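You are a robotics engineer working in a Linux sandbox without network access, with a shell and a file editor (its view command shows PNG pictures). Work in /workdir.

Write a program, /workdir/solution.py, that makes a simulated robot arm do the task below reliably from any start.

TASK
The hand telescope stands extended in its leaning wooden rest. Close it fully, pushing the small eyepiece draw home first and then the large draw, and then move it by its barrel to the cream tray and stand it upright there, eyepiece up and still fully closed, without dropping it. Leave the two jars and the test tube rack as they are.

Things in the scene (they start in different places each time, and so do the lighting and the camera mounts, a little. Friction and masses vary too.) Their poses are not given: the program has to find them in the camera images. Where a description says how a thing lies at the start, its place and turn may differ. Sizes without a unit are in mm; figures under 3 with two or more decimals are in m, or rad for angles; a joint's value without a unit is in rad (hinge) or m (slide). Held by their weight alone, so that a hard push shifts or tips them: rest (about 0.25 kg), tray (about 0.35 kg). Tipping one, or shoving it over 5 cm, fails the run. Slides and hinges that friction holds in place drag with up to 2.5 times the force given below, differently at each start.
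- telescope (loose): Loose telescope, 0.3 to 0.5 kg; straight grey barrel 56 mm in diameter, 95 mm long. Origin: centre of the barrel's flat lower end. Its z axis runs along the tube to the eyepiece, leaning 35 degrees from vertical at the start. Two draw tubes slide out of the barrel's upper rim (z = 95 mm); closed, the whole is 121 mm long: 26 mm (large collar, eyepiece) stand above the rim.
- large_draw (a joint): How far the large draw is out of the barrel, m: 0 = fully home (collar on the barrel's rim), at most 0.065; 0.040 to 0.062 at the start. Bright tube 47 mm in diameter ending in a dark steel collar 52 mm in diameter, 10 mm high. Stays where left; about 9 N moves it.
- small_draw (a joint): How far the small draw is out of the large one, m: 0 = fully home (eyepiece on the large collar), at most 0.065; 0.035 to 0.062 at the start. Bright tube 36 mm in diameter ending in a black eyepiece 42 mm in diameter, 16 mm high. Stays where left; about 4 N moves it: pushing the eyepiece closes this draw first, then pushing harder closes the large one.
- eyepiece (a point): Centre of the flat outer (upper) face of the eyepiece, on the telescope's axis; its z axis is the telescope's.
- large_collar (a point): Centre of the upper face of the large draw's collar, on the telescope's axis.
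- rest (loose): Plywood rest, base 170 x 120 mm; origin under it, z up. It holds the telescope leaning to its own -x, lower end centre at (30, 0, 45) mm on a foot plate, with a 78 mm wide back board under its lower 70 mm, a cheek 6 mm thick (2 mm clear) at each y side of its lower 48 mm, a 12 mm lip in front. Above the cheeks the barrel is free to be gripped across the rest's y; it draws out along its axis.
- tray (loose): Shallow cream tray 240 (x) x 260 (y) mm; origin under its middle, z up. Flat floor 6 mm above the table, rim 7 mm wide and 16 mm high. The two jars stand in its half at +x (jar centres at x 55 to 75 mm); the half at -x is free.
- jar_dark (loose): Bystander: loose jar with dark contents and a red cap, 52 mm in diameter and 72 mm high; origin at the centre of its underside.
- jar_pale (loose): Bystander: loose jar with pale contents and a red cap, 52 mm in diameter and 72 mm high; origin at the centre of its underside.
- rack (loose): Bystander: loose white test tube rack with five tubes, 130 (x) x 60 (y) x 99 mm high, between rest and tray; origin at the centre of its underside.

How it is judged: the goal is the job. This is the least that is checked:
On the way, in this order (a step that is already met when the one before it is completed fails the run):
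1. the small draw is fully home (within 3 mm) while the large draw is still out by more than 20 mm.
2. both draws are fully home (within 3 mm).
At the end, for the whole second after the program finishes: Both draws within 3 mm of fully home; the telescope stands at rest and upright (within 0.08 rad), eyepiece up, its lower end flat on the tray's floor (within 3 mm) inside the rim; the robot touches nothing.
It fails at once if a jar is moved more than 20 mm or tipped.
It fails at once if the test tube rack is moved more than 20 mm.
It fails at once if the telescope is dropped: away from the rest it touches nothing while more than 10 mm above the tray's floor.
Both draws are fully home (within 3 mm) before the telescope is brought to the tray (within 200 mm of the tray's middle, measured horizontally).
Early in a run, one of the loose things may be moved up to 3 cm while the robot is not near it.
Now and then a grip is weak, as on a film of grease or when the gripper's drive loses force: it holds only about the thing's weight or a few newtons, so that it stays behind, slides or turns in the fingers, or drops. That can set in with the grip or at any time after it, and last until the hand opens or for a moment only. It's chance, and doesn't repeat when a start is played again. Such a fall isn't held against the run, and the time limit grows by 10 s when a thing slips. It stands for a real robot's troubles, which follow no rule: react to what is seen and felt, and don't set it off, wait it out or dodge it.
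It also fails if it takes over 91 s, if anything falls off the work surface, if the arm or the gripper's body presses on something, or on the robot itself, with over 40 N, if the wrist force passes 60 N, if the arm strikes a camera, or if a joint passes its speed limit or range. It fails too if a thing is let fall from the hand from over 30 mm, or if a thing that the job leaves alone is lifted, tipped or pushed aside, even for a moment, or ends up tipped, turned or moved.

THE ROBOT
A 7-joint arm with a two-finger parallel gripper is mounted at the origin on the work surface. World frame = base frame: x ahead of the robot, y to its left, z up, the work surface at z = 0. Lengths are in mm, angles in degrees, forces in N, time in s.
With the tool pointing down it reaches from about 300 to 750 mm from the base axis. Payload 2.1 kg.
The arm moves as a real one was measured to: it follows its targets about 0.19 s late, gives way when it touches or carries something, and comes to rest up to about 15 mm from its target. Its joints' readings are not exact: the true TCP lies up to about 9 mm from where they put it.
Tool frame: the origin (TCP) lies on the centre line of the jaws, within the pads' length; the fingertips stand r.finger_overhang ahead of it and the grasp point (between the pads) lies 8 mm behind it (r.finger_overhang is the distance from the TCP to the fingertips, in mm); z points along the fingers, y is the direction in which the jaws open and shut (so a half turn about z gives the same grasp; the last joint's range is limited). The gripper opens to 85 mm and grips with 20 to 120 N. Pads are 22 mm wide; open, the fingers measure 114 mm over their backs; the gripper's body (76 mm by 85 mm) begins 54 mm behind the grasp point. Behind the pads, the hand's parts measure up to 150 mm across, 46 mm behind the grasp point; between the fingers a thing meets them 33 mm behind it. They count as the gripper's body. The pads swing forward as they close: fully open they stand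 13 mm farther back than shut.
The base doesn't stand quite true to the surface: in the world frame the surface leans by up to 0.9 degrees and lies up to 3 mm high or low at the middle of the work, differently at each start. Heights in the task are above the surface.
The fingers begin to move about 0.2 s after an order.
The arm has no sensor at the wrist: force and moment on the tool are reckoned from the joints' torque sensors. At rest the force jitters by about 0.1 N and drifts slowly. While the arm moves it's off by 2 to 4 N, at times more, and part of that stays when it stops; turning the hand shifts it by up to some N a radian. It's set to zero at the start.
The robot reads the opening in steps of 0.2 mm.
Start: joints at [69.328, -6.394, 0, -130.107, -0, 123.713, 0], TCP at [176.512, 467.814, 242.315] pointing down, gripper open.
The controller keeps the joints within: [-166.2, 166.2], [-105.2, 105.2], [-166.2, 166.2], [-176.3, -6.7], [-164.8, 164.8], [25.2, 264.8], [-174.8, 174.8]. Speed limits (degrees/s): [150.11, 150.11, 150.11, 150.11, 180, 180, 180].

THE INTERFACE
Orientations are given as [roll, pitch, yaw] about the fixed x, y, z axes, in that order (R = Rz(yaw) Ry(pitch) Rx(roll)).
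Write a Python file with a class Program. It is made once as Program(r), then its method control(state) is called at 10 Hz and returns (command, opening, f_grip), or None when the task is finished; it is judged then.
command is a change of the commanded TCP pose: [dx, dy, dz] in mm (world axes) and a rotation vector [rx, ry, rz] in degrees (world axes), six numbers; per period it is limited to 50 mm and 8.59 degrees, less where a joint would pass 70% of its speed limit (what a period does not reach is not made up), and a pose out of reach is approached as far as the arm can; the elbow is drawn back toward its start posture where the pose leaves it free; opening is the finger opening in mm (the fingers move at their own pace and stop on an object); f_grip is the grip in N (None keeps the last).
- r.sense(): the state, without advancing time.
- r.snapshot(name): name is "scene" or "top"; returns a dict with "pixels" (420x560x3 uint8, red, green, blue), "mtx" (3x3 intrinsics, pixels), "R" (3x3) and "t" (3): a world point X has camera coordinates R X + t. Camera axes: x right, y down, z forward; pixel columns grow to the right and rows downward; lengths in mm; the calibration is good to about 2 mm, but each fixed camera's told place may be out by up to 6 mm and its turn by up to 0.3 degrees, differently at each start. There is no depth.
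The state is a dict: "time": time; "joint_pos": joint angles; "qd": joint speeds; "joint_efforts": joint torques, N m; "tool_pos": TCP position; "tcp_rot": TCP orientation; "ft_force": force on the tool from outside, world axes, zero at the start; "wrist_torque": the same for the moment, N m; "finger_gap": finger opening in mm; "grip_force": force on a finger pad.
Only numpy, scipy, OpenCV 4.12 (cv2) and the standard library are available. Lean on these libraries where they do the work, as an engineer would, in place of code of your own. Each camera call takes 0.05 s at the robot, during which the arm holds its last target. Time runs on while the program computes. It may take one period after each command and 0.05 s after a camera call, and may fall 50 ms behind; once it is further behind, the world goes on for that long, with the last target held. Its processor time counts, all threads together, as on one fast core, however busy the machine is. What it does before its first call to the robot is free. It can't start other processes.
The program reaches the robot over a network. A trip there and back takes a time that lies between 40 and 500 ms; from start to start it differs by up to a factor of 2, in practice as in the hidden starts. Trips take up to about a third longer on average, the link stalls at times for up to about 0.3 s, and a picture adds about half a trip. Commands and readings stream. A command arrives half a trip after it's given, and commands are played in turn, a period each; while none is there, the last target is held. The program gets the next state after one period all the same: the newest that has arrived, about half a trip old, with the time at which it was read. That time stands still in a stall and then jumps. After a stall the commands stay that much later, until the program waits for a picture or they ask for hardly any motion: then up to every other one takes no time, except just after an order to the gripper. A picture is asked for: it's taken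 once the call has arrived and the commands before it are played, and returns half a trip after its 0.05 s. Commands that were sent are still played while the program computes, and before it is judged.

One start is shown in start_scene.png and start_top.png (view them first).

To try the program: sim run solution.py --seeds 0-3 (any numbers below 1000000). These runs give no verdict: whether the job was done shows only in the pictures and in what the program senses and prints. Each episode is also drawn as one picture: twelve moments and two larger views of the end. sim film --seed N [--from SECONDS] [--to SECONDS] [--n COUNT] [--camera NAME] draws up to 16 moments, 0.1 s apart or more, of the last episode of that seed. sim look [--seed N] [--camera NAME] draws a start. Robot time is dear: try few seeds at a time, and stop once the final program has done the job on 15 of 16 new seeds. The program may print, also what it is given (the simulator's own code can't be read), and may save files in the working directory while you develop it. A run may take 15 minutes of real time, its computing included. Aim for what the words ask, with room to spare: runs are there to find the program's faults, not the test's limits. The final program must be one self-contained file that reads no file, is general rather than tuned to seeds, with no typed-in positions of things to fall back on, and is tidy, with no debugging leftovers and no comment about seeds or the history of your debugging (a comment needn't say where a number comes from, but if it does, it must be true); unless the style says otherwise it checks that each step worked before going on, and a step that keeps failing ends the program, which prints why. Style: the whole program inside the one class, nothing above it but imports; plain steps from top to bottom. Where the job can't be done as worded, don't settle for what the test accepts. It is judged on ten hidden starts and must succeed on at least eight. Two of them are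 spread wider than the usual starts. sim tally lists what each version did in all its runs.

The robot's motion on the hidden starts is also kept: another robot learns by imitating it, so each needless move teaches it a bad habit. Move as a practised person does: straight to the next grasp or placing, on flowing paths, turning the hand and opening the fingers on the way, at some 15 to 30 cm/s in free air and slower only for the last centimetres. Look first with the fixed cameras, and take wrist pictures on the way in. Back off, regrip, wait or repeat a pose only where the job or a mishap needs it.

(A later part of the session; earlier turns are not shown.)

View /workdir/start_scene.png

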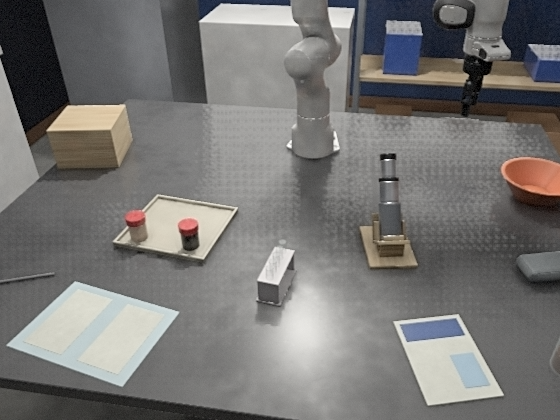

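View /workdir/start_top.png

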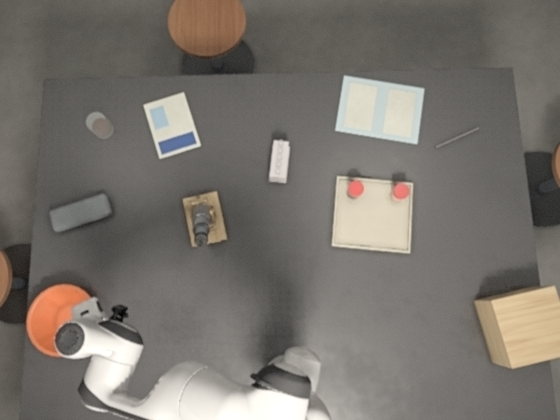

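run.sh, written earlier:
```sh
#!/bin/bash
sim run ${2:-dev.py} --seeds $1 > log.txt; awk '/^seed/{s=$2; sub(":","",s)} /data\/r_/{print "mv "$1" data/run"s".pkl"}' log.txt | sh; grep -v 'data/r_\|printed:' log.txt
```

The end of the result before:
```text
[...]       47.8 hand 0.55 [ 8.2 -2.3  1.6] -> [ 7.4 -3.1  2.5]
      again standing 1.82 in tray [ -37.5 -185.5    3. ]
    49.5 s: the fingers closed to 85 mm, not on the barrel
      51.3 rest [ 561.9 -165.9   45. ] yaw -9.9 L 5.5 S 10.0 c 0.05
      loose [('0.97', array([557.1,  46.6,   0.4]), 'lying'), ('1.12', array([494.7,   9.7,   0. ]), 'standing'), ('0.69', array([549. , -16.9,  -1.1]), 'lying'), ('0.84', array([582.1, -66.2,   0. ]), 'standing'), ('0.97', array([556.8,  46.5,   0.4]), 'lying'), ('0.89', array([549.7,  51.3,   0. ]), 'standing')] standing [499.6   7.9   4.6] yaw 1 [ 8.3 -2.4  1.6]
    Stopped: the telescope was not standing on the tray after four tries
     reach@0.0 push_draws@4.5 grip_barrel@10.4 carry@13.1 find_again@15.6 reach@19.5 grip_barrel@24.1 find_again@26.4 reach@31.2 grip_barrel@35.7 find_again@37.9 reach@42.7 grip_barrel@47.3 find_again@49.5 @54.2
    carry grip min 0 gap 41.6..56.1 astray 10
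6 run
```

```bash
cd /workdir && cat -n solution.py | sed -n 1,400p
```

```bash
cd /workdir && cat -n solution.py | sed -n 400,800p
```

```bash
cd /workdir && for f in dev.py dev3.py run.sh t10.py t14.py t15.py pl.py mk.py; do echo "## $f"; cat $f; done; ls data pics | head -150; sim tally
```

```text
     1	import cv2
     2	import numpy as np
     3	from scipy import ndimage, optimize
     4	from scipy.spatial.transform import Rotation, Slerp
     5	
     6	
     7	class Program:
     8	    """Close the telescope in its rest, then stand it on the tray. Units: mm, N, s, rad.
     9	
    10	    The telescope's pose is its foot (the centre of its lower end) and a frame whose columns are
    11	    across (away from the back board), side (the way the jaws close) and axis (towards the eyepiece).
    12	    """
    13	
    14	    class Stop(Exception):
    15	        """The job cannot go on; the message says why."""
    16	
    17	    DT = 0.1
    18	    UP = np.array([0.0, 0.0, 1.0])
    19	
    20	    # The things.
    21	    BARREL_LENGTH, CLOSED_LENGTH = 95.0, 121.0
    22	    WEIGHT = np.array([0.0, 0.0, -4.0])
    23	    REST_BASE, TRAY, RACK = (170, 120, 10), (240, 260, 16), (130, 60, 70)
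    24	    FOOT_IN_REST = np.array([30.0, 0.0, 45.0])
    25	    SPOTS_ON_TRAY = [(-44.0, y, 6.0) for y in (0, 15, -15, 30, -30, 45, -45)]
    26	
    27	    # For each posture of the telescope: its lean, the hand's lean (degrees), and the TCP's place in its
    28	    # frame for the grip. At the rest the hand leans less than the telescope, to keep the wrist well bent.
    29	    POSTURES = {"in rest": (35, 15, (-4, 0, 71)), "standing": (0, 0, (0, 0, 76)), "lying": (90, 30, (0, 0, 62))}
    30	    OPEN, SHUT, GRIP_FORCE = 85.0, 0.0, 80.0
    31	    PAD_HALF_WIDTH = 11.0
    32	    HOVER = 40.0
    33	    CARRY_HEIGHT = 130.0
    34	
    35	    # The arm: links (a, d, alpha), joint ranges (degrees), and springs that describe how it gives way.
    36	    LINKS = ((0, 333, 0), (0, 0, -90), (0, 316, 90), (82.5, 0, 90), (-82.5, 384, -90), (0, 0, 90), (88, 0, 90))
    37	    RANGES = np.array([[-166.2, -105.2, -166.2, -176.3, -164.8, 25.2, -174.8],
    38	                       [166.2, 105.2, 166.2, -6.7, 164.8, 264.8, 174.8]])
    39	    FLANGE, TOOL = 107.0, 269.4
    40	    JOINT_SPRINGS = np.diag([40.0, 30, 50, 25, 35, 25, 10])
    41	    FLANGE_SPRINGS = np.diag([400.0, 400, 400, 15, 15, 15])
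    42	
    43	    def __init__(self, r):
    44	        self.r = r
    45	        self.state = r.sense()
    46	        self.start_joints = np.array(self.state["joint_pos"])
    47	        self.start_pose = self.measured()
    48	        self.pos, self.rot = self.start_pose              # where the hand is meant to be
    49	        self.sent_pos, self.sent_rot = self.start_pose    # where it is commanded to be
    50	        self.history = [self.start_pose] * 12             # the latest commands, less their allowance for load
    51	        self.trim = np.zeros(6)                           # how far the arm falls short of its commands
    52	        self.astray = 0.0                                 # how far it is off its path in spite of the trim
    53	        self.opening = self.OPEN
    54	        self.flipped = False                              # the hand is half a turn about its own axis
    55	        self.shaken = False                               # a slip or fall may have pulled a draw out
    56	        self.steps = self.job()
    57	
    58	    def control(self, state):
    59	        self.state = state
    60	        try:
    61	            return next(self.steps, None)
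    62	        except self.Stop as why:
    63	            print("Stopped:", why)
    64	            return None
    65	
    66	    # ---------------------------------------------------------------- the job
    67	
    68	    def job(self):
    69	        self.survey()
    70	        for _ in range(4):
    71	            yield from self.reach()
    72	            yield from self.close_telescope()
    73	            if (yield from self.grip_barrel()) and (yield from self.carry()) and (yield from self.set_down()):
    74	                break
    75	            yield from self.find_again()
    76	            if self.posture == "standing" and self.on_tray():
    77	                break
    78	        else:
    79	            raise self.Stop("the telescope was not standing on the tray after four tries")
    80	        if self.shaken:
    81	            yield from self.press_home()
    82	        print("The telescope stands closed on the tray.")
    83	
    84	    def survey(self):
    85	        """Find everything with both fixed cameras."""
    86	        top, scene = self.first_views = self.look("top"), self.look("scene")
    87	        self.first_jars = self.find_jars(top)
    88	        rest = self.find_box(top, "wood", self.REST_BASE, (0, 0), 850)
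    89	        tray = self.find_box(top, "cream", self.TRAY, self.first_jars.mean(0), 130)
    90	        self.first_rack = self.find_box(top, "white", self.RACK, (rest[:2] + tray[:2]) / 2, 300)
    91	
    92	        to_jars = self.first_jars.mean(0) - tray[:2]
    93	        tray[2] += np.pi / 2 * np.round((np.arctan2(to_jars[1], to_jars[0]) - tray[2]) / (np.pi / 2))
    94	        tray = self.fit_box(top, tray, self.TRAY)
    95	        tray_in_scene = self.fit_box(scene, tray, self.TRAY)
    96	        self.relate_cameras(tray, tray_in_scene)
    97	        self.first_tray, self.tray_yaw = np.r_[tray_in_scene[:2], 0] + self.shift, tray[2]
    98	
    99	        rest = self.fit_box(top, rest, self.REST_BASE)
   100	        self.first_rest = self.fit_box(scene, rest, self.REST_BASE)
   101	        self.relate_cameras(rest, self.first_rest)
   102	        self.rest_relation = rest, self.first_rest
   103	        if not self.see_in_rest(scene):
   104	            raise self.Stop("cannot see the telescope in its rest")
   105	
   106	    def reach(self):
   107	        """Swing over to the telescope, setting the fingers on the way, and look again from there."""
   108	        self.opening = self.OPEN if self.closed() else self.SHUT
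   109	        pos, rot = self.hover_pose()
   110	        if np.linalg.norm(pos - self.pos) > 30:
   111	            yield from self.follow(self.swing(pos + 25 * self.UP, rot) + [(pos, rot, 120)])
   112	        yield from self.hold(3)
   113	        self.look_closely()
   114	        pos, rot = self.hover_pose()
   115	        if np.linalg.norm(pos - self.pos) > 18:
   116	            yield from self.follow([(pos, rot, 120)])
   117	
   118	    def close_telescope(self):
   119	        """Push the draws home, and see that they are."""
   120	        for _ in range(3):
   121	            if self.closed():
   122	                return
   123	            if self.opening != self.SHUT:
   124	                yield from self.follow([self.hover_pose() + (150,)])
   125	                self.opening = self.SHUT
   126	                yield from self.hold(8)
   127	            stop = yield from self.push_draws()
   128	            self.look_closely(longest=stop + 12)
   129	        if not self.closed():
   130	            raise self.Stop(f"the draws stay out by {self.large:.0f} and {self.small:.0f} mm")
   131	
   132	    def push_draws(self, least_drag=9.0):
   133	        """Push the eyepiece with the shut fingertips: the small draw goes home, then the large one.
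   134	
   135	        A push straight along the leaning axis would shove the rest over the table, so the fingertips also
   136	        bear towards the back board, which turns the force nearly vertical. Returns the length at the stop.
   137	        """
   138	        across, _, axis = self.frame.T
   139	        tip = self.tip(self.pos, self.rot)
   140	        height, touch = tip[2], self.length()
   141	        offset, joining = self.pos - self.push_pose(height)[0], max(height - touch - 8, 1)
   142	
   143	        # Come down to the eyepiece, joining its axis.
   144	        while height > touch:
   145	            height = max(height - 70 * self.DT, touch)
   146	            pos, rot = self.push_pose(height)
   147	            yield self.step(pos + offset * np.clip((height - touch - 8) / joining, 0, 1), rot)
   148	
   149	        zero = self.state["ft_force"] @ axis
   150	        force, felt, contact, drift = 0.0, 0.0, None, np.zeros(2)
   151	        record = []    # (height of the fingertips, force felt) in each period
   152	
   153	        def press():
   154	            """One period of pushing with that force at that height, steering against the rest's drift."""
   155	            nonlocal tip, felt, contact, drift
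   156	            tip = self.tip(*self.measured())
   157	            felt += 0.6 * (self.state["ft_force"] @ axis - zero - felt)
   158	            record.append((tip[2], felt))
   159	            if contact is None and felt > 2.5:
   160	                contact = tip[:2]
   161	            if contact is not None:
   162	                drift += 0.4 * (tip[:2] - contact - drift)
   163	            bear = max(force - 2, 0) * across[2]
   164	            pos, rot = self.push_pose(height)
   165	            return self.step(pos - 0.8 * self.frame[:, :2] @ drift, rot, force * axis + bear * across, learn=False)
   166	
   167	        # Each draw in turn: build up its usual drag, then move it with the force that is felt.
   168	        for out, home, usual in ((self.small, self.CLOSED_LENGTH + self.large, 5), (self.large, self.CLOSED_LENGTH, 14)):
   169	            if out < 3:
   170	                continue
   171	            for force in np.linspace(force, max(force + 1, usual), 4)[1:]:
   172	                yield press()
   173	            begin = height
   174	            for tick in range(40):
   175	                end = home - 0.7 * max(drift[0], 0)
   176	                height = max(height - (35 if tick < 5 else 55) * self.DT, end)
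   177	                if felt > force or tip[2] < begin - 10:
   178	                    force += 0.3 * (felt - force)
   179	                yield press()
   180	                if height == end:
   181	                    break
   182	
   183	        # Lean on it until it moves no further and pushes back harder than the draw dragged.
   184	        for tick in range(60):
   185	            drag = max([least_drag] + [f for (h, f), (later, _) in zip(record, record[1:]) if h - later > 0.7])
   186	            force = min(force + 1.5, drag + 6)
   187	            if tick >= 4 and felt > drag + 3.5 and record[-3][0] - tip[2] < 0.7:
   188	                break
   189	            if tick < 4 or (tick >= 8 and felt < drag + 3.5):
   190	                height -= 12 * self.DT
   191	            yield press()
   192	        else:
   193	            raise self.Stop("the draws never came to a stop")
   194	
   195	        # Ease off and open the fingers just above the eyepiece.
   196	        stop = tip[2]
   197	        for tick, (force, height) in enumerate(np.linspace((force, height), (0, stop + 8), 5)[1:]):
   198	            if tick == 2:
   199	                self.opening = self.OPEN
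   200	            yield press()
   201	        yield from self.hold(8, learn=False)
   202	        return stop
   203	
   204	    def grip_barrel(self):
   205	        """Slide the open fingers down over the barrel and grip it. False if they are blocked or miss it."""
   206	        grip, rot = self.grip_pose()
   207	        way_in = self.way_in()
   208	        zero = self.state["ft_force"] @ way_in
   209	        for command in self.follow([(grip + 45 * way_in, rot, 80), (grip, rot, 80)]):
   210	            yield command
   211	            if self.state["ft_force"] @ way_in - zero > 10:
   212	                return self.mishap("the fingers met something on their way down")
   213	        for _ in range(15):
   214	            error = self.state["tool_pos"] - grip
   215	            if error @ way_in < 13 and np.linalg.norm(np.cross(error, way_in)) < 6:
   216	                break
   217	            yield self.step(grip, rot)
   218	        else:
   219	            return self.mishap("the fingers did not get down to the barrel")
   220	
   221	        for _ in range(3):
   222	            self.opening, gaps = self.SHUT, [self.OPEN] * 4
   223	            for _ in range(20):
   224	                yield self.step(grip, rot, learn=gaps[-1] > 75)
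   225	                gaps.append(self.state["finger_gap"])
   226	                if self.firm() or (gaps[-1] < 60 and gaps[-1] > gaps[-4] - 0.3):
   227	                    break
   228	            if not 47 < gaps[-1] < 59:
   229	                return self.mishap(f"the fingers closed to {gaps[-1]:.0f} mm, not on the barrel")
   230	            if self.firm():
   231	                return True
   232	            self.mishap("the grip is weak")
   233	            self.opening = self.OPEN
   234	            yield from self.hold(8, learn=False)
   235	        return False
   236	
   237	    def carry(self):
   238	        """Lift the telescope out and take it round the rack to the tray, turning it upright. False if it is lost."""
   239	        now, upright = Rotation.from_matrix(self.frame), self.choose_upright()
   240	        turn = Slerp([0, 1], Rotation.concatenate([now, upright]))
   241	        in_rest = self.posture == "in rest"
   242	        out = self.foot + 32 * self.way_in()
   243	        early = 0.4 if in_rest else 0.1
   244	        path = [(out, now, 90), (np.r_[out[:2], self.CARRY_HEIGHT], turn(early), 160)]
   245	        line = self.way_round(out[:2], self.spot[:2])
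   246	        run = np.r_[0, np.cumsum(np.linalg.norm(np.diff(line, axis=0), axis=1))]
   247	        low = self.spot[2] + 58 if in_rest else self.CARRY_HEIGHT
   248	        heights = np.interp(run, [90, 260], [self.CARRY_HEIGHT, low])
   249	        turned = np.interp(run, [0, 120 if in_rest else max(run[-1], 1)], [early, 1])
   250	        path += [(np.r_[xy, z], turn(share), 240) for xy, z, share in zip(line[1:], heights[1:], turned[1:])]
   251	        path.append((self.spot + 22 * self.UP, upright, 100))
   252	
   253	        # If it slips until the collar or the eyepiece is between the pads, it hangs lower: carry it higher.
   254	        held, lower = min(self.state["finger_gap"], 54), 0.0
   255	        poses = self.trajectory([self.hand_for(foot, rot) + (speed,) for foot, rot, speed in path], tail=0.25)
   256	        for tick, (pos, rot) in enumerate(poses):
   257	            if tick < 5 and not self.firm():
   258	                yield from self.follow([self.grip_pose() + (80,)])
   259	                return self.mishap("the grip went weak as the lift began")
   260	            narrower = held - self.state["finger_gap"]
   261	            if narrower > 20:
   262	                self.shaken = True
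   263	                return self.mishap("the telescope slipped out of the fingers")
   264	            if narrower > 2.5:
   265	                self.shaken = True
   266	                lower = min(lower + 12, 28 if narrower < 9 else 42)
   267	            yield self.step(pos + lower * self.UP, rot, self.WEIGHT)
   268	        return True
   269	
   270	    def set_down(self):
   271	        """Lower the telescope until the tray takes it, let go and draw back. False if it is not left standing."""
   272	        pos, floor = self.pos, self.pos[2] - 22
   273	        heights, forces = [], []
   274	        for tick in range(60):
   275	            heights.append(self.state["tool_pos"][2])
   276	            forces.append(self.state["ft_force"][2])
   277	            if self.state["finger_gap"] < 30:
   278	                self.shaken = True
   279	                return self.mishap("the telescope slipped out of the fingers")
   280	            stalled = tick > 5 and heights[-3] - heights[-1] < 1 and heights[-1] - pos[2] > 6
   281	            if stalled and forces[-1] - np.median(forces[:5]) > 3.5:
   282	                break
   283	            pos = pos - self.UP * self.DT * (40 if pos[2] > floor - 12 else 12)
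   284	            yield self.step(pos, self.rot, self.WEIGHT, learn=pos[2] > floor)
   285	        else:
   286	            raise self.Stop("felt no tray under the telescope")
   287	
   288	        self.opening = self.OPEN
   289	        self.pos = np.r_[pos[:2], heights[-1] - 4]
   290	        yield from self.hold(5, learn=False)
   291	        away = self.UP - self.rot.apply(self.UP)
   292	        yield from self.follow([(self.pos + 110 * away / np.linalg.norm(away), self.rot, 200)])
   293	        if not self.see_again(self.look("scene"), "standing", (*self.spot[:2], 0)):
   294	            return self.mishap("the telescope is not standing where it was put")
   295	        self.shift, self.flipped = self.spot - self.seen_foot, False
   296	        return True
   297	
   298	    # ---------------------------------------------------------------- mishaps
   299	
   300	    def mishap(self, what):
   301	        print(f"{self.state['time']:.1f} s: {what}")
   302	        return False
   303	
   304	    def find_again(self):
   305	        """Let go and find the telescope: still in its rest, or else standing or lying somewhere."""
   306	        if self.opening != self.OPEN:
   307	            self.opening = self.OPEN
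   308	            yield from self.hold(5, learn=False)
   309	        if np.linalg.norm(self.pos - self.grip_pose()[0]) < 60:
   310	            yield from self.follow([self.hover_pose() + (150,)])
   311	        else:
   312	            yield from self.follow([(np.r_[self.pos[:2], max(self.pos[2] + 20, 230)], self.rot, 200)])
   313	        self.relate_cameras(*self.rest_relation)
   314	        if self.see_in_rest(self.look("scene"), longest=self.CLOSED_LENGTH + 60):
   315	            self.flipped = self.shaken = False
   316	            return
   317	
   318	        # From the start pose the arm hides nothing, and its shadows are those of the first pictures.
   319	        yield from self.follow(self.swing(*self.start_pose))
   320	        yield from self.hold(3)
   321	        top, scene = self.look("top"), self.look("scene")
   322	        self.see_bystanders(scene)
   323	        self.see_loose(top, scene)
   324	        self.shaken = True
   325	        self.choose_flip()
   326	
   327	    def press_home(self):
   328	        """Make sure of the draws by pressing on the eyepiece of the standing telescope."""
   329	        self.large, self.small = 0.0, 20.0
   330	        self.opening = self.SHUT
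   331	        pos, rot = self.push_pose(self.length() + 2 * self.HOVER)
   332	        yield from self.follow(self.swing(pos, rot))
   333	        yield from self.hold(3)
   334	        self.see_hand(self.look("scene"))
   335	        yield from self.push_draws(least_drag=19)
   336	        yield from self.follow([(self.pos + 70 * self.UP, self.rot, 200)])
   337	        if not self.see_again(self.look("scene"), "standing", (*self.seen_foot[:2], 0)):
   338	            raise self.Stop("the telescope no longer stands on the tray")
   339	
   340	    # ---------------------------------------------------------------- poses and paths
   341	
   342	    @property
   343	    def foot(self):
   344	        return self.seen_foot + self.shift
   345	
   346	    def set_pose(self, posture, seen_foot, yaw):
   347	        self.posture, self.seen_foot, self.yaw = posture, seen_foot, yaw
   348	        self.frame = Rotation.from_euler("xyz", [0, -np.radians(self.POSTURES[posture][0]), yaw]).as_matrix()
   349	
   350	    def length(self):
   351	        return self.CLOSED_LENGTH + self.large + self.small
   352	
   353	    def closed(self):
   354	        return self.large + self.small < 5
   355	
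   356	    def firm(self):
   357	        return self.state["grip_force"] > self.GRIP_FORCE / 2
   358	
   359	    def on_tray(self):
   360	        place = Rotation.from_euler("z", -self.tray_yaw).apply(self.foot - self.tray)
   361	        return np.all(abs(place[:2]) < np.array(self.TRAY[:2]) / 2 - 42)
   362	
   363	    def way_in(self):
   364	        """The direction from which the hand comes to the barrel, and in which it lifts it."""
   365	        return self.UP if self.posture == "lying" else self.frame[:, 2]
   366	
   367	    def grip_pose(self):
   368	        _, lean, place = self.POSTURES[self.posture]
   369	        rot = Rotation.from_euler("ZYZ", [self.yaw, np.pi - np.radians(lean), 0 if self.flipped else np.pi])
   370	        return self.foot + self.frame @ place, rot
   371	
   372	    def tip(self, pos, rot):
   373	        """The edge of the shut fingertips that bears on the eyepiece, in the telescope's frame."""
   374	        return (pos + rot.apply([self.PAD_HALF_WIDTH, 0, self.r.finger_overhang]) - self.foot) @ self.frame
   375	
   376	    def push_pose(self, height):
   377	        """The hand's pose with the fingertips that far up the telescope's axis."""
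   378	        pos, rot = self.grip_pose()
   379	        return pos + self.frame @ ([self.PAD_HALF_WIDTH - 2, 0, height] - self.tip(pos, rot)), rot
   380	
   381	    def hover_pose(self):
   382	        if not self.closed():
   383	            return self.push_pose(self.length() + self.HOVER)
   384	        pos, rot = self.grip_pose()
   385	        return pos + 75 * self.way_in(), rot
   386	
   387	    def hand_for(self, foot, rot):
   388	        """The hand's pose that puts the gripped telescope's foot there, with its frame turned to rot."""
   389	        pos, hand = self.grip_pose()
   390	        turn = rot * Rotation.from_matrix(self.frame).inv()
   391	        return foot + turn.apply(pos - self.foot), turn * hand
   392	
   393	    def swing(self, pos, rot):
   394	        """Waypoints on an arc about the robot's base, rising early and sinking late."""
   395	        (r0, a0), (r1, a1) = ((np.hypot(*p[:2]), np.arctan2(p[1], p[0])) for p in (self.pos, pos))
   396	        rise = pos[2] - self.pos[2]
   397	        turn = Slerp([0, 1], Rotation.concatenate([self.rot, rot]))
   398	        path = []
   399	        for s in np.linspace(0, 1, 13)[1:]:
   400	            radius, angle = r0 + s * (r1 - r0), a0 + s * (a1 - a0)
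```

```text
   400	            radius, angle = r0 + s * (r1 - r0), a0 + s * (a1 - a0)
   401	            z = self.pos[2] + rise * (1 - (1 - s) ** 3 if rise > 0 else s ** 4)
   402	            path.append((np.array([radius * np.cos(angle), radius * np.sin(angle), z]), turn(s), 280))
   403	        return path
   404	
   405	    def way_round(self, start, end):
   406	        """The straightest curve over the table that keeps the telescope away from the rack and the jars."""
   407	        s = np.linspace(0, 1, 15)[:, None]
   408	        inward = -(start + end) / np.linalg.norm(start + end)
   409	        for bow in range(0, 201, 10):
   410	            line = start + s * (end - start) + 4 * s * (1 - s) * bow * inward
   411	            room = np.linalg.norm(line[:, None] - self.obstacles, axis=2).min(1)
   412	            if room.min() >= min(100, room[0] - 3, room[-1] - 3) or np.linalg.norm(line[7]) < 370:
   413	                break
   414	        return line
   415	
   416	    def placings(self, before=()):
   417	        """(cost, rotation) for each way the upright telescope could be turned on the tray."""
   418	        now = Rotation.from_matrix(self.frame)
   419	        for turn in (0, 30, -30, 60, -60, 90, -90, 120, -120, 150, -150):
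   420	            upright = Rotation.from_euler("z", self.yaw + np.radians(turn))
   421	            pos, rot = self.hand_for(self.spot, upright)
   422	            body = pos - np.outer([60, 110, 160], rot.apply(self.UP))
   423	            room = np.linalg.norm(body[:, None, :2] - self.obstacles, axis=2).min(1)
   424	            crowded = np.any((room < 95) & (body[:, 2] < 150)) and self.posture == "lying"
   425	            lifted = self.hand_for(np.r_[self.foot[:2], self.CARRY_HEIGHT], now)
   426	            strain = self.strain([*before, lifted, (pos + 60 * self.UP, rot), (pos, rot)])
   427	            yield max(strain, 1) + 5 * crowded + abs(turn) / 1000, upright
   428	
   429	    def choose_upright(self):
   430	        """The least turn of the telescope about its own axis that lets the arm place it comfortably."""
   431	        tried = []
   432	        for cost, upright in self.placings():
   433	            tried.append((cost, upright))
   434	            if cost < 1.2:
   435	                break
   436	        return min(tried, key=lambda placing: placing[0])[1]
   437	
   438	    def choose_flip(self):
   439	        """Of the two ways round that the hand can grip a fallen telescope, take the one that suits the arm."""
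   440	        costs = []
   441	        for self.flipped in (False, True):
   442	            costs.append(min(cost for cost, _ in self.placings([self.grip_pose()])))
   443	        self.flipped = self.posture == "lying" and costs[1] < costs[0]
   444	
   445	    # ---------------------------------------------------------------- the arm
   446	
   447	    def measured(self):
   448	        return np.array(self.state["tool_pos"]), Rotation.from_euler("xyz", self.state["tcp_rot"], degrees=True)
   449	
   450	    def kinematics(self, joints, reach):
   451	        """Position, rotation matrix and Jacobian (m, rad) of the point at reach along the last joint's axis."""
   452	        twists = Rotation.from_euler("XZ", np.c_[np.array(self.LINKS)[:, 2], joints], degrees=True).as_matrix()
   453	        pos, rot, origins, axes = np.zeros(3), np.eye(3), [], []
   454	        for (a, d, _), twist in zip(self.LINKS, twists):
   455	            pos, rot = pos + a * rot[:, 0] + d * rot @ twist[:, 2], rot @ twist
   456	            origins.append(pos)
   457	            axes.append(rot[:, 2])
   458	        pos = pos + reach * rot[:, 2]
   459	        return pos, rot, np.c_[np.cross(axes, pos - origins) / 1000, axes].T
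   460	
   461	    def give(self, force):
   462	        """How far a force on the TCP displaces (mm) and turns (rad) the hand."""
   463	        flange, tool = (self.kinematics(self.state["joint_pos"], reach)[2] for reach in (self.FLANGE, self.TOOL))
   464	        springs = self.JOINT_SPRINGS + flange.T @ self.FLANGE_SPRINGS @ flange
   465	        return tool @ np.linalg.solve(springs, tool[:3].T @ force) * [1000, 1000, 1000, 1, 1, 1]
   466	
   467	    def strain(self, poses):
   468	        """How near the arm would come to a joint limit or a singularity through these poses; over 1 is too near."""
   469	        joints, worst = np.array(self.state["joint_pos"]), 0.0
   470	        for goal, goal_rot in poses:
   471	            for left in range(10, 0, -1):
   472	                pos, rot, jacobian = self.kinematics(joints, self.TOOL)
   473	                move = np.r_[(goal - pos) / 1000, (goal_rot * Rotation.from_matrix(rot).inv()).as_rotvec()] / left
   474	                inverse = jacobian.T @ np.linalg.inv(jacobian @ jacobian.T + 1e-4 * np.eye(6))
   475	                drawn_back = 0.1 * (self.start_joints - joints) * [0, 1, 1, 1, 1, 1, 0]
   476	                joints = joints + np.degrees(inverse @ move) + (np.eye(7) - inverse @ jacobian) @ drawn_back
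   477	                margin = min((joints - self.RANGES[0]).min(), (self.RANGES[1] - joints).min())
   478	                ease = np.linalg.svd(jacobian * np.c_[[1, 1, 1, 0.3, 0.3, 0.3]], compute_uv=False)[-1]
   479	                worst = max(worst, 2 - margin / 12, 0.05 / ease)
   480	        return worst
   481	
   482	    def learn_trim(self):
   483	        """Compare the arm with the recent command that it is following by now, whatever the link's delay."""
   484	        pos, rot = self.measured()
   485	        errors = np.array([np.r_[p - pos, (q * rot.inv()).as_rotvec()] for p, q in self.history[-11:-3]])
   486	        travel = np.linalg.norm(errors[0, :3] - errors[-1, :3])
   487	        errors = np.array([np.interp(np.linspace(0, 7, 71), range(8), e) for e in errors.T]).T - self.trim
   488	        error = errors[np.linalg.norm(errors * [1, 1, 1, 100, 100, 100], axis=1).argmin()]
   489	        self.astray = np.linalg.norm(error[:3])
   490	        limit = np.array([50, 50, 50, 0.3, 0.3, 0.3])
   491	        self.trim = np.clip(self.trim + error * np.interp(travel, [50, 150], [0.3, 0.05]), -limit, limit)
   492	
   493	    def step(self, pos, rot, load=None, learn=True):
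   494	        """One period's command towards a pose, allowing for an expected load on the hand."""
   495	        if np.linalg.norm(self.state["ft_force"]) > 45:
   496	            raise self.Stop("the hand presses too hard on something")
   497	        self.pos, self.rot = pos, rot
   498	        if learn:
   499	            self.learn_trim()
   500	        give = np.zeros(6) if load is None else self.give(load)
   501	        extra = self.trim - give
   502	        move = pos + extra[:3] - self.sent_pos
   503	        turn = (Rotation.from_rotvec(extra[3:]) * rot * self.sent_rot.inv()).as_rotvec(degrees=True)
   504	        move *= 45 / max(np.linalg.norm(move), 45)
   505	        turn *= 8 / max(np.linalg.norm(turn), 8)
   506	        self.sent_pos = self.sent_pos + move
   507	        self.sent_rot = Rotation.from_rotvec(turn, degrees=True) * self.sent_rot
   508	        self.history = self.history[1:] + [(self.sent_pos + give[:3], Rotation.from_rotvec(give[3:]) * self.sent_rot)]
   509	        return np.r_[move, turn], self.opening, self.GRIP_FORCE
   510	
   511	    def hold(self, ticks, learn=True):
   512	        for _ in range(ticks):
   513	            yield self.step(self.pos, self.rot, learn=learn)
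   514	
   515	    def trajectory(self, waypoints, tail=0.48):
   516	        """A pose per period through (position, rotation, speed) waypoints, with rounded corners and soft ends."""
   517	        points = np.array([self.pos] + [w[0] for w in waypoints])
   518	        rots = Rotation.concatenate([self.rot] + [w[1] for w in waypoints])
   519	        spans = np.maximum(np.linalg.norm(np.diff(points, axis=0), axis=1) / [w[2] for w in waypoints],
   520	                           (rots[1:] * rots[:-1].inv()).magnitude() / np.radians(60))
   521	        times = np.r_[0, np.cumsum(spans + 1e-3)]
   522	        turn, weights, waited = Slerp(times, rots), np.hanning(12)[1:-1] / np.hanning(12).sum(), 0
   523	        for t in np.arange(self.DT, times[-1] + tail, self.DT):
   524	            near = np.clip(t + np.linspace(-0.45, 0, 10), 0, times[-1])
   525	            pose = np.array([weights @ np.interp(near, times, c) for c in points.T]), turn(min(weights @ near, times[-1]))
   526	            yield pose
   527	            while self.astray > 25 and t > 0.7:
   528	                waited += 1
   529	                if waited > 30:
   530	                    raise self.Stop("the arm cannot follow its path")
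   531	                yield pose
   532	
   533	    def follow(self, waypoints):
   534	        """Move through waypoints. The trim is left alone until the arm is under way and its friction has settled."""
   535	        for tick, (pos, rot) in enumerate(self.trajectory(waypoints)):
   536	            yield self.step(pos, rot, learn=tick >= 7)
   537	
   538	    # ---------------------------------------------------------------- cameras
   539	
   540	    def look(self, camera):
   541	        """A picture with its calibration and the colour maps that the searches use."""
   542	        view = dict(self.r.snapshot(camera))
   543	        self.state = self.r.sense()
   544	        rgb = cv2.GaussianBlur(view["pixels"].astype(np.float32), (0, 0), 0.7)
   545	        table = rgb[100:320:4, 100:460:4]
   546	        rgb /= np.median(table / (table.mean(2, keepdims=True) + 1), axis=(0, 1))    # the table is grey
   547	        red, green, blue = cv2.split(rgb)
   548	        grey = (red + green + blue) / 3
   549	        yellow = (red - blue) / (3 * grey + 30)
   550	        view.update(eye=-view["R"].T @ view["t"], shade=np.log(grey + 10), warm=red - blue, yellow=yellow,
   551	                    wood=np.clip((yellow - 0.02) / 0.08, 0, 1), cream=np.clip(yellow / 0.035, 0, 1),
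   552	                    white=np.clip(grey - 4 * abs(red - blue), 0, 255) / 150,
   553	                    red=(red - 2 * green + blue) / (3 * grey + 30))
   554	        return view
   555	
   556	    def look_closely(self, longest=np.inf):
   557	        """With the hand at the telescope, see both in one picture, and whatever has been moved."""
   558	        scene = self.look("scene")
   559	        self.see_hand(scene)
   560	        self.see_bystanders(scene)
   561	        if self.posture != "in rest":
   562	            self.see_again(scene, self.posture, (*(self.seen_foot + 60 * self.frame[:, 2])[:2], self.yaw))
   563	        elif not self.see_in_rest(scene, longest):
   564	            raise self.Stop("cannot see the telescope in its rest")
   565	
   566	    @staticmethod
   567	    def project(view, points):
   568	        rays = (points @ view["R"].T + view["t"]) @ view["mtx"].T
   569	        return rays[..., :2] / rays[..., 2:]
   570	
   571	    @staticmethod
   572	    def unproject(view, pixel, z):
   573	        ray = view["R"].T @ np.linalg.solve(view["mtx"], np.r_[pixel, 1])
   574	        return view["eye"] + ray * (z - view["eye"][2]) / ray[2]
   575	
   576	    def sample(self, view, colour, points):
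   577	        pixels = self.project(view, points)
   578	        return ndimage.map_coordinates(view[colour], [pixels[..., 1], pixels[..., 0]], order=1, mode="nearest")
   579	
   580	    def relate_cameras(self, in_top, in_scene):
   581	        """Set the shift from the scene camera's coordinates to the arm's, from a point on the table seen by both.
   582	
   583	        It is the least-squares compromise between both lines of sight and the height of the table.
   584	        """
   585	        points = np.r_[in_top[:2], 0], np.r_[in_scene[:2], 0]
   586	        rays = [(p - view["eye"]) / np.linalg.norm(p - view["eye"]) for p, view in zip(points, self.first_views)]
   587	        off_top, off_scene = (np.eye(3) - np.outer(ray, ray) for ray in rays)
   588	        self.depth_cues = weight, pull = off_top + 2 * np.outer(self.UP, self.UP), off_top @ (points[0] - points[1])
   589	        self.shift = np.linalg.solve(weight + off_scene, pull)
   590	
   591	    # ---------------------------------------------------------------- seeing the things
   592	
   593	    def find_jars(self, top):
   594	        _, _, stats, centres = cv2.connectedComponentsWithStats((top["red"] > 0.07).astype(np.uint8))
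   595	        caps = [self.unproject(top, c, 78)[:2] for c, area in zip(centres, stats[:, 4]) if 90 < area < 420]
   596	        pairs = [(a, b) for i, a in enumerate(caps) for b in caps[:i] if np.linalg.norm(a - b) < 240]
   597	        if not pairs:
   598	            raise self.Stop("cannot see the two jars")
   599	        return np.array(min(pairs, key=lambda pair: np.linalg.norm(pair[0] + pair[1])))
   600	
   601	    def find_box(self, top, colour, size, centre, radius):
   602	        """Rough (x, y, yaw) of a rectangle of that colour and size, ahead of the robot and near centre."""
   603	        cell, half = 5.0, np.hypot(*size[:2]) / 2 + 20
   604	        reach, cells = radius + half, int(half / cell)
   605	        x, y = np.mgrid[max(centre[0] - reach, 150):centre[0] + reach:cell, centre[1] - reach:centre[1] + reach:cell]
   606	        plan = self.sample(top, colour, np.dstack([x, y, np.full_like(x, size[2])]))
   607	        allowed = (np.hypot(x - centre[0], y - centre[1]) < radius) & (x > 280)
   608	        a, b = np.mgrid[-cells:cells + 1, -cells:cells + 1] * cell
   609	        best, pose = 0.15, None
   610	        for yaw in np.radians(np.arange(-90, 90, 6)):
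   611	            c, s = np.cos(yaw), np.sin(yaw)
   612	            out = np.maximum(abs(a * c + b * s) - size[0] / 2, abs(b * c - a * s) - size[1] / 2)
   613	            inside, outside = (out < 0) & (out > -25), (out > 0) & (out < 18)
   614	            score = cv2.filter2D(plan, -1, np.float32(inside / inside.sum() - outside / outside.sum())) * allowed
   615	            k = score.argmax()
   616	            if score.flat[k] > best:
   617	                best, pose = score.flat[k], np.array([x.flat[k], y.flat[k], yaw])
   618	        if pose is None:
   619	            raise self.Stop(f"cannot see a {colour} thing of {size[0]} by {size[1]} mm")
   620	        return pose
   621	
   622	    def fit_box(self, view, pose, size):
   623	        """Refine (x, y, yaw) of a warm-coloured slab by fitting its outline to the picture's edges."""
   624	        def turn(yaw):
   625	            return Rotation.from_euler("z", yaw).as_matrix()
   626	
   627	        eye = (view["eye"] - [pose[0], pose[1], 0]) @ turn(pose[2])
   628	        points, normals = [], []
   629	        for normal in np.array([[1, 0, 0], [-1, 0, 0], [0, 1, 0], [0, -1, 0]]):
   630	            along = np.cross(self.UP, normal)
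   631	            out, half = abs(normal) @ size / 2, abs(along) @ size / 2
   632	            z = 0 if eye @ normal > out else size[2]
   633	            for s in np.arange(5 - half, half - 4, 4.0):
   634	                points.append(out * normal + s * along + z * self.UP)
   635	                normals.append(normal)
   636	        points, normals = np.array(points), np.array(normals)
   637	
   638	        for width in (26, 12, 7):
   639	            steps = np.arange(-width, width + 0.1, 0.5)
   640	            lines = (points[:, None] + steps[:, None] * normals[:, None]) @ turn(pose[2]).T + [pose[0], pose[1], 0]
   641	            fall = -ndimage.gaussian_filter1d(self.sample(view, "warm", lines), 3, axis=1, order=1, mode="nearest")
   642	            at, strength = fall.argmax(1), fall.max(1)
   643	            weight = np.clip(strength / np.percentile(strength, 70), 0, 1) ** 2 * (at > 2) * (at < len(steps) - 3)
   644	            edges = lines[np.arange(len(at)), at]
   645	
   646	            def misfit(q):
   647	                return weight * ((((edges - [q[0], q[1], 0]) @ turn(q[2]) - points) * normals).sum(1) - q[3])
   648	
   649	            pose = optimize.least_squares(misfit, [*pose, 0], loss="cauchy", f_scale=width / 8,
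   650	                                          x_scale=[1, 1, 0.01, 1]).x[:3]
   651	        return pose
   652	
   653	    def moved(self, scene, colour, point, half_width, half_height):
   654	        """How far the thing at point has moved over the table since the first scene picture."""
   655	        first, margin = self.first_views[1], np.array([20, 11])
   656	        pixel = self.project(first, point)
   657	        size = 2 * np.array([half_width, half_height]) + 1
   658	        patch = cv2.getRectSubPix(first[colour], size, tuple(pixel))
   659	        area = cv2.getRectSubPix(scene[colour], size + 2 * margin, tuple(pixel))
   660	        _, match, _, at = cv2.minMaxLoc(cv2.matchTemplate(area, patch, cv2.TM_CCOEFF_NORMED))
   661	        return (self.unproject(scene, pixel + at - margin, point[2]) - point) * (match > 0.5)
   662	
   663	    def see_bystanders(self, scene):
   664	        """Update the place on the tray and the things to keep away from."""
   665	        self.tray = self.first_tray + self.moved(scene, "cream", self.first_tray, 60, 40)
   666	        jars = np.array([jar + self.moved(scene, "red", np.r_[jar, 70], 14, 14)[:2] for jar in self.first_jars])
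   667	        spots = self.tray + Rotation.from_euler("z", self.tray_yaw).apply(self.SPOTS_ON_TRAY)
   668	        self.spot = max(spots, key=lambda spot: min(110, *np.linalg.norm(jars - spot[:2], axis=1)))
   669	        rack, yaw = self.first_rack[:2], self.first_rack[2]
   670	        rack = rack + self.moved(scene, "white", np.r_[rack, 45], 18, 26)[:2]
   671	        self.obstacles = np.vstack([jars, rack + np.outer([-45, 0, 45], [np.cos(yaw), np.sin(yaw)])])
   672	
   673	    def see_in_rest(self, scene, longest=np.inf):
   674	        """Take the telescope's pose from that of its rest, and measure the draws. False if it is not there."""
   675	        moved = self.moved(scene, "wood", np.r_[self.first_rest[:2], 20], 32, 28)
   676	        rest = self.fit_box(scene, self.first_rest + moved * [1, 1, 0], self.REST_BASE)
   677	        foot = np.r_[rest[:2], 0] + Rotation.from_euler("z", rest[2]).apply(self.FOOT_IN_REST)
   678	        self.set_pose("in rest", foot, rest[2])
   679	
   680	        # The shade along the side that faces the camera shows collar and eyepiece as dark bands.
   681	        axis = self.frame[:, 2]
   682	        side = np.cross(axis, scene["eye"] - foot)
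   683	        side /= np.linalg.norm(side)
   684	        angles = np.radians(np.linspace(-45, 45, 9))
   685	        ring = np.outer(np.cos(angles), np.cross(side, axis)) + np.outer(np.sin(angles), side)
   686	        heights = np.arange(60, 280, 0.5)
   687	        shade = np.median(self.sample(scene, "shade", foot + heights[:, None, None] * axis + 23 * ring), axis=1)
   688	        total = np.cumsum(shade) * 0.5
   689	
   690	        def band(low, high):
   691	            return (np.interp(high, heights, total) - np.interp(low, heights, total)) / (high - low)
   692	
   693	        large, small = np.mgrid[-5:68:0.5, 0:68:0.5]
   694	        collar, end = self.BARREL_LENGTH + large, self.CLOSED_LENGTH + large + small
   695	        score = band(collar - 7, collar) - band(collar, collar + 10) + 0.7 * (band(end, end + 6) - band(end - 8, end))
   696	        score += np.clip(small / 6, 0, 1) * (0.7 * (band(end - 23, end - 16) - band(end - 16, end - 8))
   697	                                             + 0.5 * (band(collar + 11, collar + 17) - band(collar + 2, collar + 9)))
   698	        k = (score * (end <= longest)).argmax()
   699	        self.large, self.small = large.flat[k], small.flat[k]
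   700	        self.contrast = score.flat[k]
   701	        return score.flat[k] > 0.35
   702	
   703	    def mark_changes(self, view, first):
   704	        change = abs(view["shade"] - first["shade"]) / 0.25 + abs(view["yellow"] - first["yellow"]) / 0.05
   705	        view["changed"] = np.clip(change - 0.15, 0, 1) * (1 - view["wood"])
   706	
   707	    def likeness(self, view, posture, x, y, yaw):
   708	        """For arrays of poses of its middle: how much the picture looks like the closed telescope there."""
   709	        flat = np.c_[-np.cos(yaw), -np.sin(yaw), 0 * x]
   710	        axis = flat if posture == "lying" else 0 * flat + self.UP
   711	        foot = np.c_[x, y, 0 * x + 3] + (28 * self.UP - 60 * axis if posture == "lying" else 0)
   712	        side = np.cross(axis, view["eye"] - foot)
   713	        side /= np.linalg.norm(side, axis=1, keepdims=True)
   714	        frames = np.stack([np.cross(side, axis), side, axis], axis=1)
   715	
   716	        def at(colour, radius, degrees, heights):
   717	            angle, height = (g.ravel() for g in np.meshgrid(np.radians(degrees), heights))
   718	            local = np.c_[radius * np.cos(angle), radius * np.sin(angle), height]
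   719	            return self.sample(view, colour, foot[:, None] + local @ frames)
   720	
   721	        front, edges, barrel = (-50, -25, 0, 25, 50), (-90, 90), (8, 24, 40, 56, 72, 88)
   722	        head = np.c_[at("shade", 26, front, [100]), at("shade", 21, front, [110, 116])].mean(1)
   723	        new = (at("changed", 28, front, barrel).mean(1) + at("changed", 21, front, [100, 110, 116]).mean(1)) / 2
   724	        around = np.c_[at("changed", 35, edges, barrel), at("changed", 30, edges, [110, 118])].mean(1)
   725	        outline = sum(abs(at(colour, 24, edges, barrel) - at(colour, 32, edges, barrel)) / scale
   726	                      for colour, scale in (("shade", 0.3), ("yellow", 0.05)))
   727	        dark = np.clip(at("shade", 28, front, [80, 88]).mean(1) - head, -0.5, 0.7)
   728	        return new - 0.6 * around + new * (dark + 0.6 * np.clip(outline, 0, 1).mean(1))
   729	
   730	    def fit_loose(self, views, posture, guess, room):
   731	        """The best (likeness, (x, y, yaw)) within room of a guess, over the views together."""
   732	        def unlike(pose):
   733	            return -np.mean([self.likeness(view, posture, *pose) for view in views], axis=0)
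   734	
   735	        fit = optimize.differential_evolution(unlike, np.c_[np.subtract(guess, room), np.add(guess, room)], popsize=20,
   736	                                              maxiter=25, polish=False, vectorized=True, updating="deferred", seed=0)
   737	        return -fit.fun, fit.x
   738	
   739	    def set_loose(self, posture, x, y, yaw):
   740	        if posture == "lying":
   741	            self.set_pose(posture, np.array([x + 60 * np.cos(yaw), y + 60 * np.sin(yaw), 31]), yaw)
   742	        else:
   743	            self.set_pose(posture, np.array([x, y, 3]), np.arctan2(y, x))
   744	
   745	    def see_again(self, scene, posture, guess):
   746	        """True if the loose telescope shows near a guess (x, y, yaw) of its middle; its pose is then updated."""
   747	        self.mark_changes(scene, self.first_views[1])
   748	        likeness, pose = self.fit_loose([scene], posture, guess, (45, 45, 0.2))
   749	        self.liked = likeness
   750	        if likeness > 1.1:
   751	            self.set_loose(posture, *pose)
   752	        return likeness > 1.1
   753	
   754	    def see_loose(self, top, scene):
   755	        """Find the fallen telescope where the pictures differ from the first ones."""
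   756	        for view, first in zip((top, scene), self.first_views):
   757	            self.mark_changes(view, first)
   758	        x, y = np.mgrid[250:900:5.0, -650:650:5.0]
   759	        points = np.dstack([x, y, np.full_like(x, 30)])
   760	        both = ndimage.gaussian_filter(self.sample(top, "changed", points) * self.sample(scene, "changed", points), 4)
   761	        fits = []
   762	        for _ in range(3):
   763	            k = both.argmax()
   764	            guess = x.flat[k], y.flat[k], 0
   765	            both[np.hypot(x - guess[0], y - guess[1]) < 80] = 0
   766	            fits += [self.fit_loose((top, scene), posture, guess, (60, 60, turn)) + (posture,)
   767	                     for posture, turn in (("lying", np.pi), ("standing", 0))]
   768	        likeness, pose, posture = max(fits, key=lambda fit: fit[0])
   769	        self.fits = fits
   770	        if likeness < 1.1 or not 300 < np.hypot(*pose[:2]) < 780:
   771	            raise self.Stop("cannot find the fallen telescope within reach")
   772	
   773	        in_top, in_scene = (self.fit_loose([view], posture, pose, (room, room, 0.15))[1]
   774	                            for view, room in ((top, 12), (scene, 18)))
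   775	        self.relate_cameras(in_top, in_scene)
   776	        self.set_loose(posture, *in_scene[:2], (in_top[2] + in_scene[2]) / 2)
   777	        self.large = self.small = 0.0
   778	
   779	    # ---------------------------------------------------------------- seeing the hand
   780	
   781	    def hand_shape(self):
   782	        """The gripper at its present opening, as convex clouds of points in the tool frame."""
   783	        gap = min(self.state["finger_gap"], self.OPEN)
   784	        swing = 0.713 - np.arcsin((gap / 2 - 5.3) / 57.15)
   785	        turn = np.array([[np.cos(swing), -np.sin(swing)], [np.sin(swing), np.cos(swing)]])
   786	        inner, outer = np.array([12.7, -90]), np.array([30.6, -96.5])
   787	        knuckle, elbow, joint = inner + turn @ [37.2, 43], outer + turn @ [31.5, -4.1], outer + turn @ [37.6, 43]
   788	        pad = np.array([gap / 2 + 6, knuckle[1] + 8])
   789	        circle = np.c_[np.cos(np.arange(12) * np.pi / 6), np.sin(np.arange(12) * np.pi / 6)]
   790	        parts = [np.vstack([np.c_[circle * radii, np.full(12, z)] for radii, z in rings])
   791	                 for rings in (((38, -158), (38, -120)), (((34, 38), -120), ((30, 42), -98), ((28, 20), -70)))]
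   792	        for a, b, radius, width in ((inner, knuckle, 5, 19), (outer, elbow, 7, 10), (elbow, joint, 6, 13),
   793	                                    (joint, knuckle, 6, 9), (pad, pad + [-1, 31], 5.5, 11)):
   794	            bar = np.vstack([a + radius * circle, b + radius * circle])
   795	            parts += [np.vstack([np.c_[np.full(24, x), bar * [side, 1]] for x in (-width, width)]) for side in (-1, 1)]
   796	        return parts
   797	
   798	    def see_hand(self, scene):
   799	        """Find the black gripper's outline; where it shows tells how the camera and the joint readings disagree."""
   800	        pos, rot = self.measured()
```

```text
## dev.py
import pickle,time,inspect
exec(open('/workdir/solution.py').read())
Base=Program
np.set_printoptions(precision=1,suppress=True,linewidth=200)
class Program(Base):
    def __init__(s,r):
        s.log=[]; s.pics=[]; s.fn='data/r_%d.pkl'%int(time.time()*1e6); print(s.fn); s.tag=''
        super().__init__(r)
    def save(s): pickle.dump((s.log,s.pics),open(s.fn,'wb'))
    def survey(s):
        super().survey(); s.see_bystanders(s.first_views[1])
    def look(s,c):
        v=super().look(c); s.pics.append(dict(name=c,state=s.state,**{k:v[k] for k in('pixels','mtx','R','t')})); return v
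    def see_hand(s,v):
        a=s.shift.copy(); super().see_hand(v); print('  %.1f hand %.2f'%(s.state['time'],getattr(s,'match',0)),a,'->',s.shift)
    def see_in_rest(s,v,*a,**k):
        o=super().see_in_rest(v,*a,**k); print('  %.1f rest'%s.state['time'],s.foot-s.shift,'yaw %.1f'%np.degrees(s.yaw),'L',s.large,'S',s.small,'c %.2f'%getattr(s,'contrast',0)); return o
    def see_again(s,v,po,g):
        o=super().see_again(v,po,g); tr=s.fit_box(v,np.r_[s.tray[:2],s.tray_yaw],s.TRAY); print('  again',po,'%.2f'%s.liked,'in tray',Rotation.from_euler('z',-tr[2]).apply(s.seen_foot-np.r_[tr[:2],0])); return o
    def see_bystanders(s,v):
        super().see_bystanders(v); a=np.r_[s.tray,s.obstacles.ravel()]
        if hasattr(s,'_b') and abs(a-s._b).max()>5: print('  MOVED',a-s._b)
        s._b=a
    def see_loose(s,*a):
        try: super().see_loose(*a)
        finally: print('  loose',[('%.2f'%f[0],f[1],f[2]) for f in s.fits],s.posture,s.foot,'yaw %.0f'%np.degrees(s.yaw),s.shift)
    def choose_upright(s):
        u=super().choose_upright(); print('  turn %.0f'%np.degrees((u*Rotation.from_euler('z',-s.yaw)).as_rotvec()[2]),'flip',s.flipped); return u
    def control(s,st):
        out=super().control(st)
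        g=s.steps; names=[]
        while g is not None and hasattr(g,'gi_code'): names.append(g.gi_code.co_name); g=g.gi_yieldfrom
        names=[n for n in names if n not in('follow','job','hold')]
        tag=names[-1] if names else ''
        if tag!=s.tag: s.tl=getattr(s,'tl','')+' %s@%.1f'%(tag,st['time']); s.tag=tag
        if out is None: print(s.tl)
        s.log.append(dict(st,goal=s.pos.copy(),gR=s.rot.as_matrix(),sent=s.sent_pos.copy(),trim=s.trim.copy(),tag=tag,astray=getattr(s,'astray',0),foot=s.foot,frame=getattr(s,'frame',np.eye(3)).copy()))
        if out is None:
            g=np.array([(l['time'],l['grip_force'],l['finger_gap']) for l in s.log if l['tag']=='carry'])
            if len(g): print('carry grip min %.0f gap %.1f..%.1f'%(g[:,1].min(),g[:,2].min(),g[:,2].max()),'astray %.0f'%max(l['astray'] for l in s.log))
        if out is None or len(s.log)%25==0: s.save()
        return out
## dev3.py
exec(open('/workdir/dev.py').read())
P2=Program
class Program(P2):
    dropped=False
    def firm(s): return super().firm() or getattr(s,'mask',False)
    def carry(s):
        if s.dropped: s.mask=False; return (yield from super().carry())
        s.dropped=True; s.mask=True; g=super().carry()
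        plan=eval(open('/workdir/drop.txt').read())
        at,n,op=plan[min(plan,key=lambda k:np.hypot(k[0]-s.first_rest[0],k[1]-s.first_rest[1]))]
        print('  drop',at,n,op); k=0
        while True:
            try: c=next(g)
            except StopIteration as e: return e.value
            yield c[0],(op if at<=k<at+n else c[1]),c[2]
            k+=1
## run.sh
#!/bin/bash
sim run ${2:-dev.py} --seeds $1 > log.txt; awk '/^seed/{s=$2; sub(":","",s)} /data\/r_/{print "mv "$1" data/run"s".pkl"}' log.txt | sh; grep -v 'data/r_\|printed:' log.txt
## t10.py
import pickle,numpy as np,sys
from solution import Program
np.set_printoptions(precision=1,suppress=True,linewidth=200)
def load(i):
    log,pics=pickle.load(open(f'data/run{i}.pkl','rb'))
    class R:
        finger_overhang=11.; k=-1
        def sense(s): return pics[max(s.k,0)]['state']
        def snapshot(s,n): s.k+=1; return pics[s.k]
    p=Program(R()); return p,log,pics
if __name__=='__main__':
  for i in sys.argv[1:]:
    p,_,_=load(i); p.survey(); o=[i,p.shift]
    for k in range(2):
        v=p.look('scene'); p.see_hand(v); o+=['%.2f'%p.match,p.shift]
    print(*o)
## t14.py
import pickle,sys,cv2,numpy as np
rows=[]
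for s in sys.argv[1:]:
    log,pics=pickle.load(open(f'data/run{s}.pkl','rb'))
    k=[i for i,p in enumerate(pics) if p['name']=='top'][1]
    rows.append(np.hstack([pics[k]['pixels'][110:350,120:480],pics[k+1]['pixels'][90:330,80:440]]))
cv2.imwrite('all.png',cv2.resize(np.vstack(rows)[:,:,::-1],None,fx=2.2,fy=2.2,interpolation=cv2.INTER_CUBIC))
## t15.py
from t10 import *
for i in sys.argv[1:]:
    p,log,pics=load(i); p.survey()
    for k in [j for j,q in enumerate(pics) if q['name']=='top'][1:]:
        p.r.k=k-1; t,s=p.look('top'),p.look('scene')
        try: p.see_loose(t,s); print(i,p.posture,p.foot)
        except p.Stop as e: print(i,e)
        print([round(float(f[0]),2) for f in p.fits])
## pl.py
import pickle,sys,numpy as np
from scipy.spatial.transform import Rotation as Rot
np.set_printoptions(precision=1,suppress=True,linewidth=220,formatter={'float':lambda x:'%5.1f'%x})
log,pics=pickle.load(open(f'data/run{sys.argv[1]}.pkl','rb')); t0,t1,k=float(sys.argv[2]),float(sys.argv[3]),int(sys.argv[4])
for l in log[::k]:
    if not t0<=l['time']<=t1: continue
    B,f=(l['frame'],l['foot']) if l['tag'] not in('carry','set_down') else (np.eye(3),0)
    R=Rot.from_euler('xyz',l['tcp_rot'],degrees=True)
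    print('%5.2f %5s'%(l['time'],l['tag'][:5]),(l['tool_pos']-f)@B,'g',(l['goal']-f)@B,'x',(l['sent']-l['goal'])@B,'F',l['ft_force']@B,'r',(R*Rot.from_matrix(l['gR']).inv()).as_rotvec(degrees=True)@B,'%.1f %.0f'%(l['finger_gap'],l['grip_force']),'%.0f'%l.get('astray',0))
## mk.py
import pickle,sys,numpy as np
from solution import Program
o={}
for i,at in eval(sys.argv[1]).items():
    d=pickle.load(open(f'data/s{i}.pkl','rb'))
    class R:
        finger_overhang=11.
        def sense(s): return d['state']
        def snapshot(s,n): return d[n]
    p=Program(R()); p.survey(); o[tuple(p.first_rest[:2].round().tolist())]=at
open('drop.txt','w').write(str(o))
data:
e_1799215431334607.pkl
e_1799215431558474.pkl
run0.pkl
run1.pkl
run10.pkl
run11.pkl
run12.pkl
run13.pkl
run14.pkl
run15.pkl
run16.pkl
run17.pkl
run18.pkl
run19.pkl
run2.pkl
run20.pkl
run21.pkl
run22.pkl
run23.pkl
run24.pkl
run25.pkl
run26.pkl
run3.pkl
run4.pkl
run5.pkl
run6.pkl
run7.pkl
run8.pkl
run9.pkl
s0.pkl
s1.pkl
s10.pkl
s11.pkl
s12.pkl
s13.pkl
s14.pkl
s15.pkl
s16.pkl
s17.pkl
s18.pkl
s19.pkl
s2.pkl
s20.pkl
s21.pkl
s22.pkl
s23.pkl
s3.pkl
s4.pkl
s5.pkl
s6.pkl
s7.pkl
s8.pkl
s9.pkl

pics:
film_26_4.png
film_26_5.png
film_28_4.png
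film_28_5.png
film_30_5.png
film_30_6.png
film_36_0.png
film_36_1.png
film_36_2.png
film_36_3.png
film_36_4.png
film_36_5.png
film_40_1.png
film_40_2.png
film_40_3.png
film_40_4.png
film_48_10.png
film_48_7.png
film_48_8.png
film_48_9.png
film_52_11.png
film_52_12.png
film_52_13.png
film_52_14.png
film_60_15.png
film_60_16.png
film_60_17.png
film_60_18.png
film_60_19.png
film_60_20.png
film_60_21.png
film_60_22.png
film_64_23.png
film_64_24.png
film_64_25.png
film_64_26.png
film_70_15.png
film_70_16.png
film_70_17.png
film_70_18.png
film_70_19.png
film_70_20.png
look_1.png
look_2.png
part_0_3.png
part_1_3.png
part_2_3.png
part_3_3.png
part_4_3.png
part_5_14.png
version 1, grab.py: 4 runs, on seeds 0-3; peak wrist force 0 N, highest fall 0 mm, largest shift of a thing to be left alone 0 mm
version 2, grab.py: 20 runs, on seeds 4-23; peak wrist force 0 N, highest fall 0 mm, largest shift of a thing to be left alone 0 mm
version 3, exp1.py: 2 runs, on seeds 4-5; peak wrist force 16 N, highest fall 0 mm, largest shift of a thing to be left alone 0 mm
version 4, dev.py: 4 runs, on seeds 4-6; peak wrist force 40 N, highest fall 1 mm, largest shift of a thing to be left alone 140 mm
version 5, dev.py: 6 runs, on seeds 0-5; peak wrist force 21 N, highest fall 0 mm, largest shift of a thing to be left alone 0 mm
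version 6, dev2.py: 4 runs, on seeds 1-4; peak wrist force 21 N, highest fall 0 mm, largest shift of a thing to be left alone 0 mm
version 7, dev.py: 8 runs, on seeds 7-10; peak wrist force 22 N, highest fall 0 mm, largest shift of a thing to be left alone 0 mm
version 8, dev3.py: 4 runs, on seeds 11-14; peak wrist force 36 N, highest fall 70 mm, largest shift of a thing to be left alone 1 mm
version 9, dev.py: 8 runs, on seeds 15-22; peak wrist force 25 N, highest fall 0 mm, largest shift of a thing to be left alone 0 mm
version 10, dev4.py: 4 runs, on seeds 23-26; peak wrist force 22 N, highest fall 0 mm, largest shift of a thing to be left alone 0 mm
version 11, dev3.py: 6 runs, on seeds 15-20; peak wrist force 25 N, highest fall 111 mm, largest shift of a thing to be left alone 2 mm
The program as it stands hasn't run.
```

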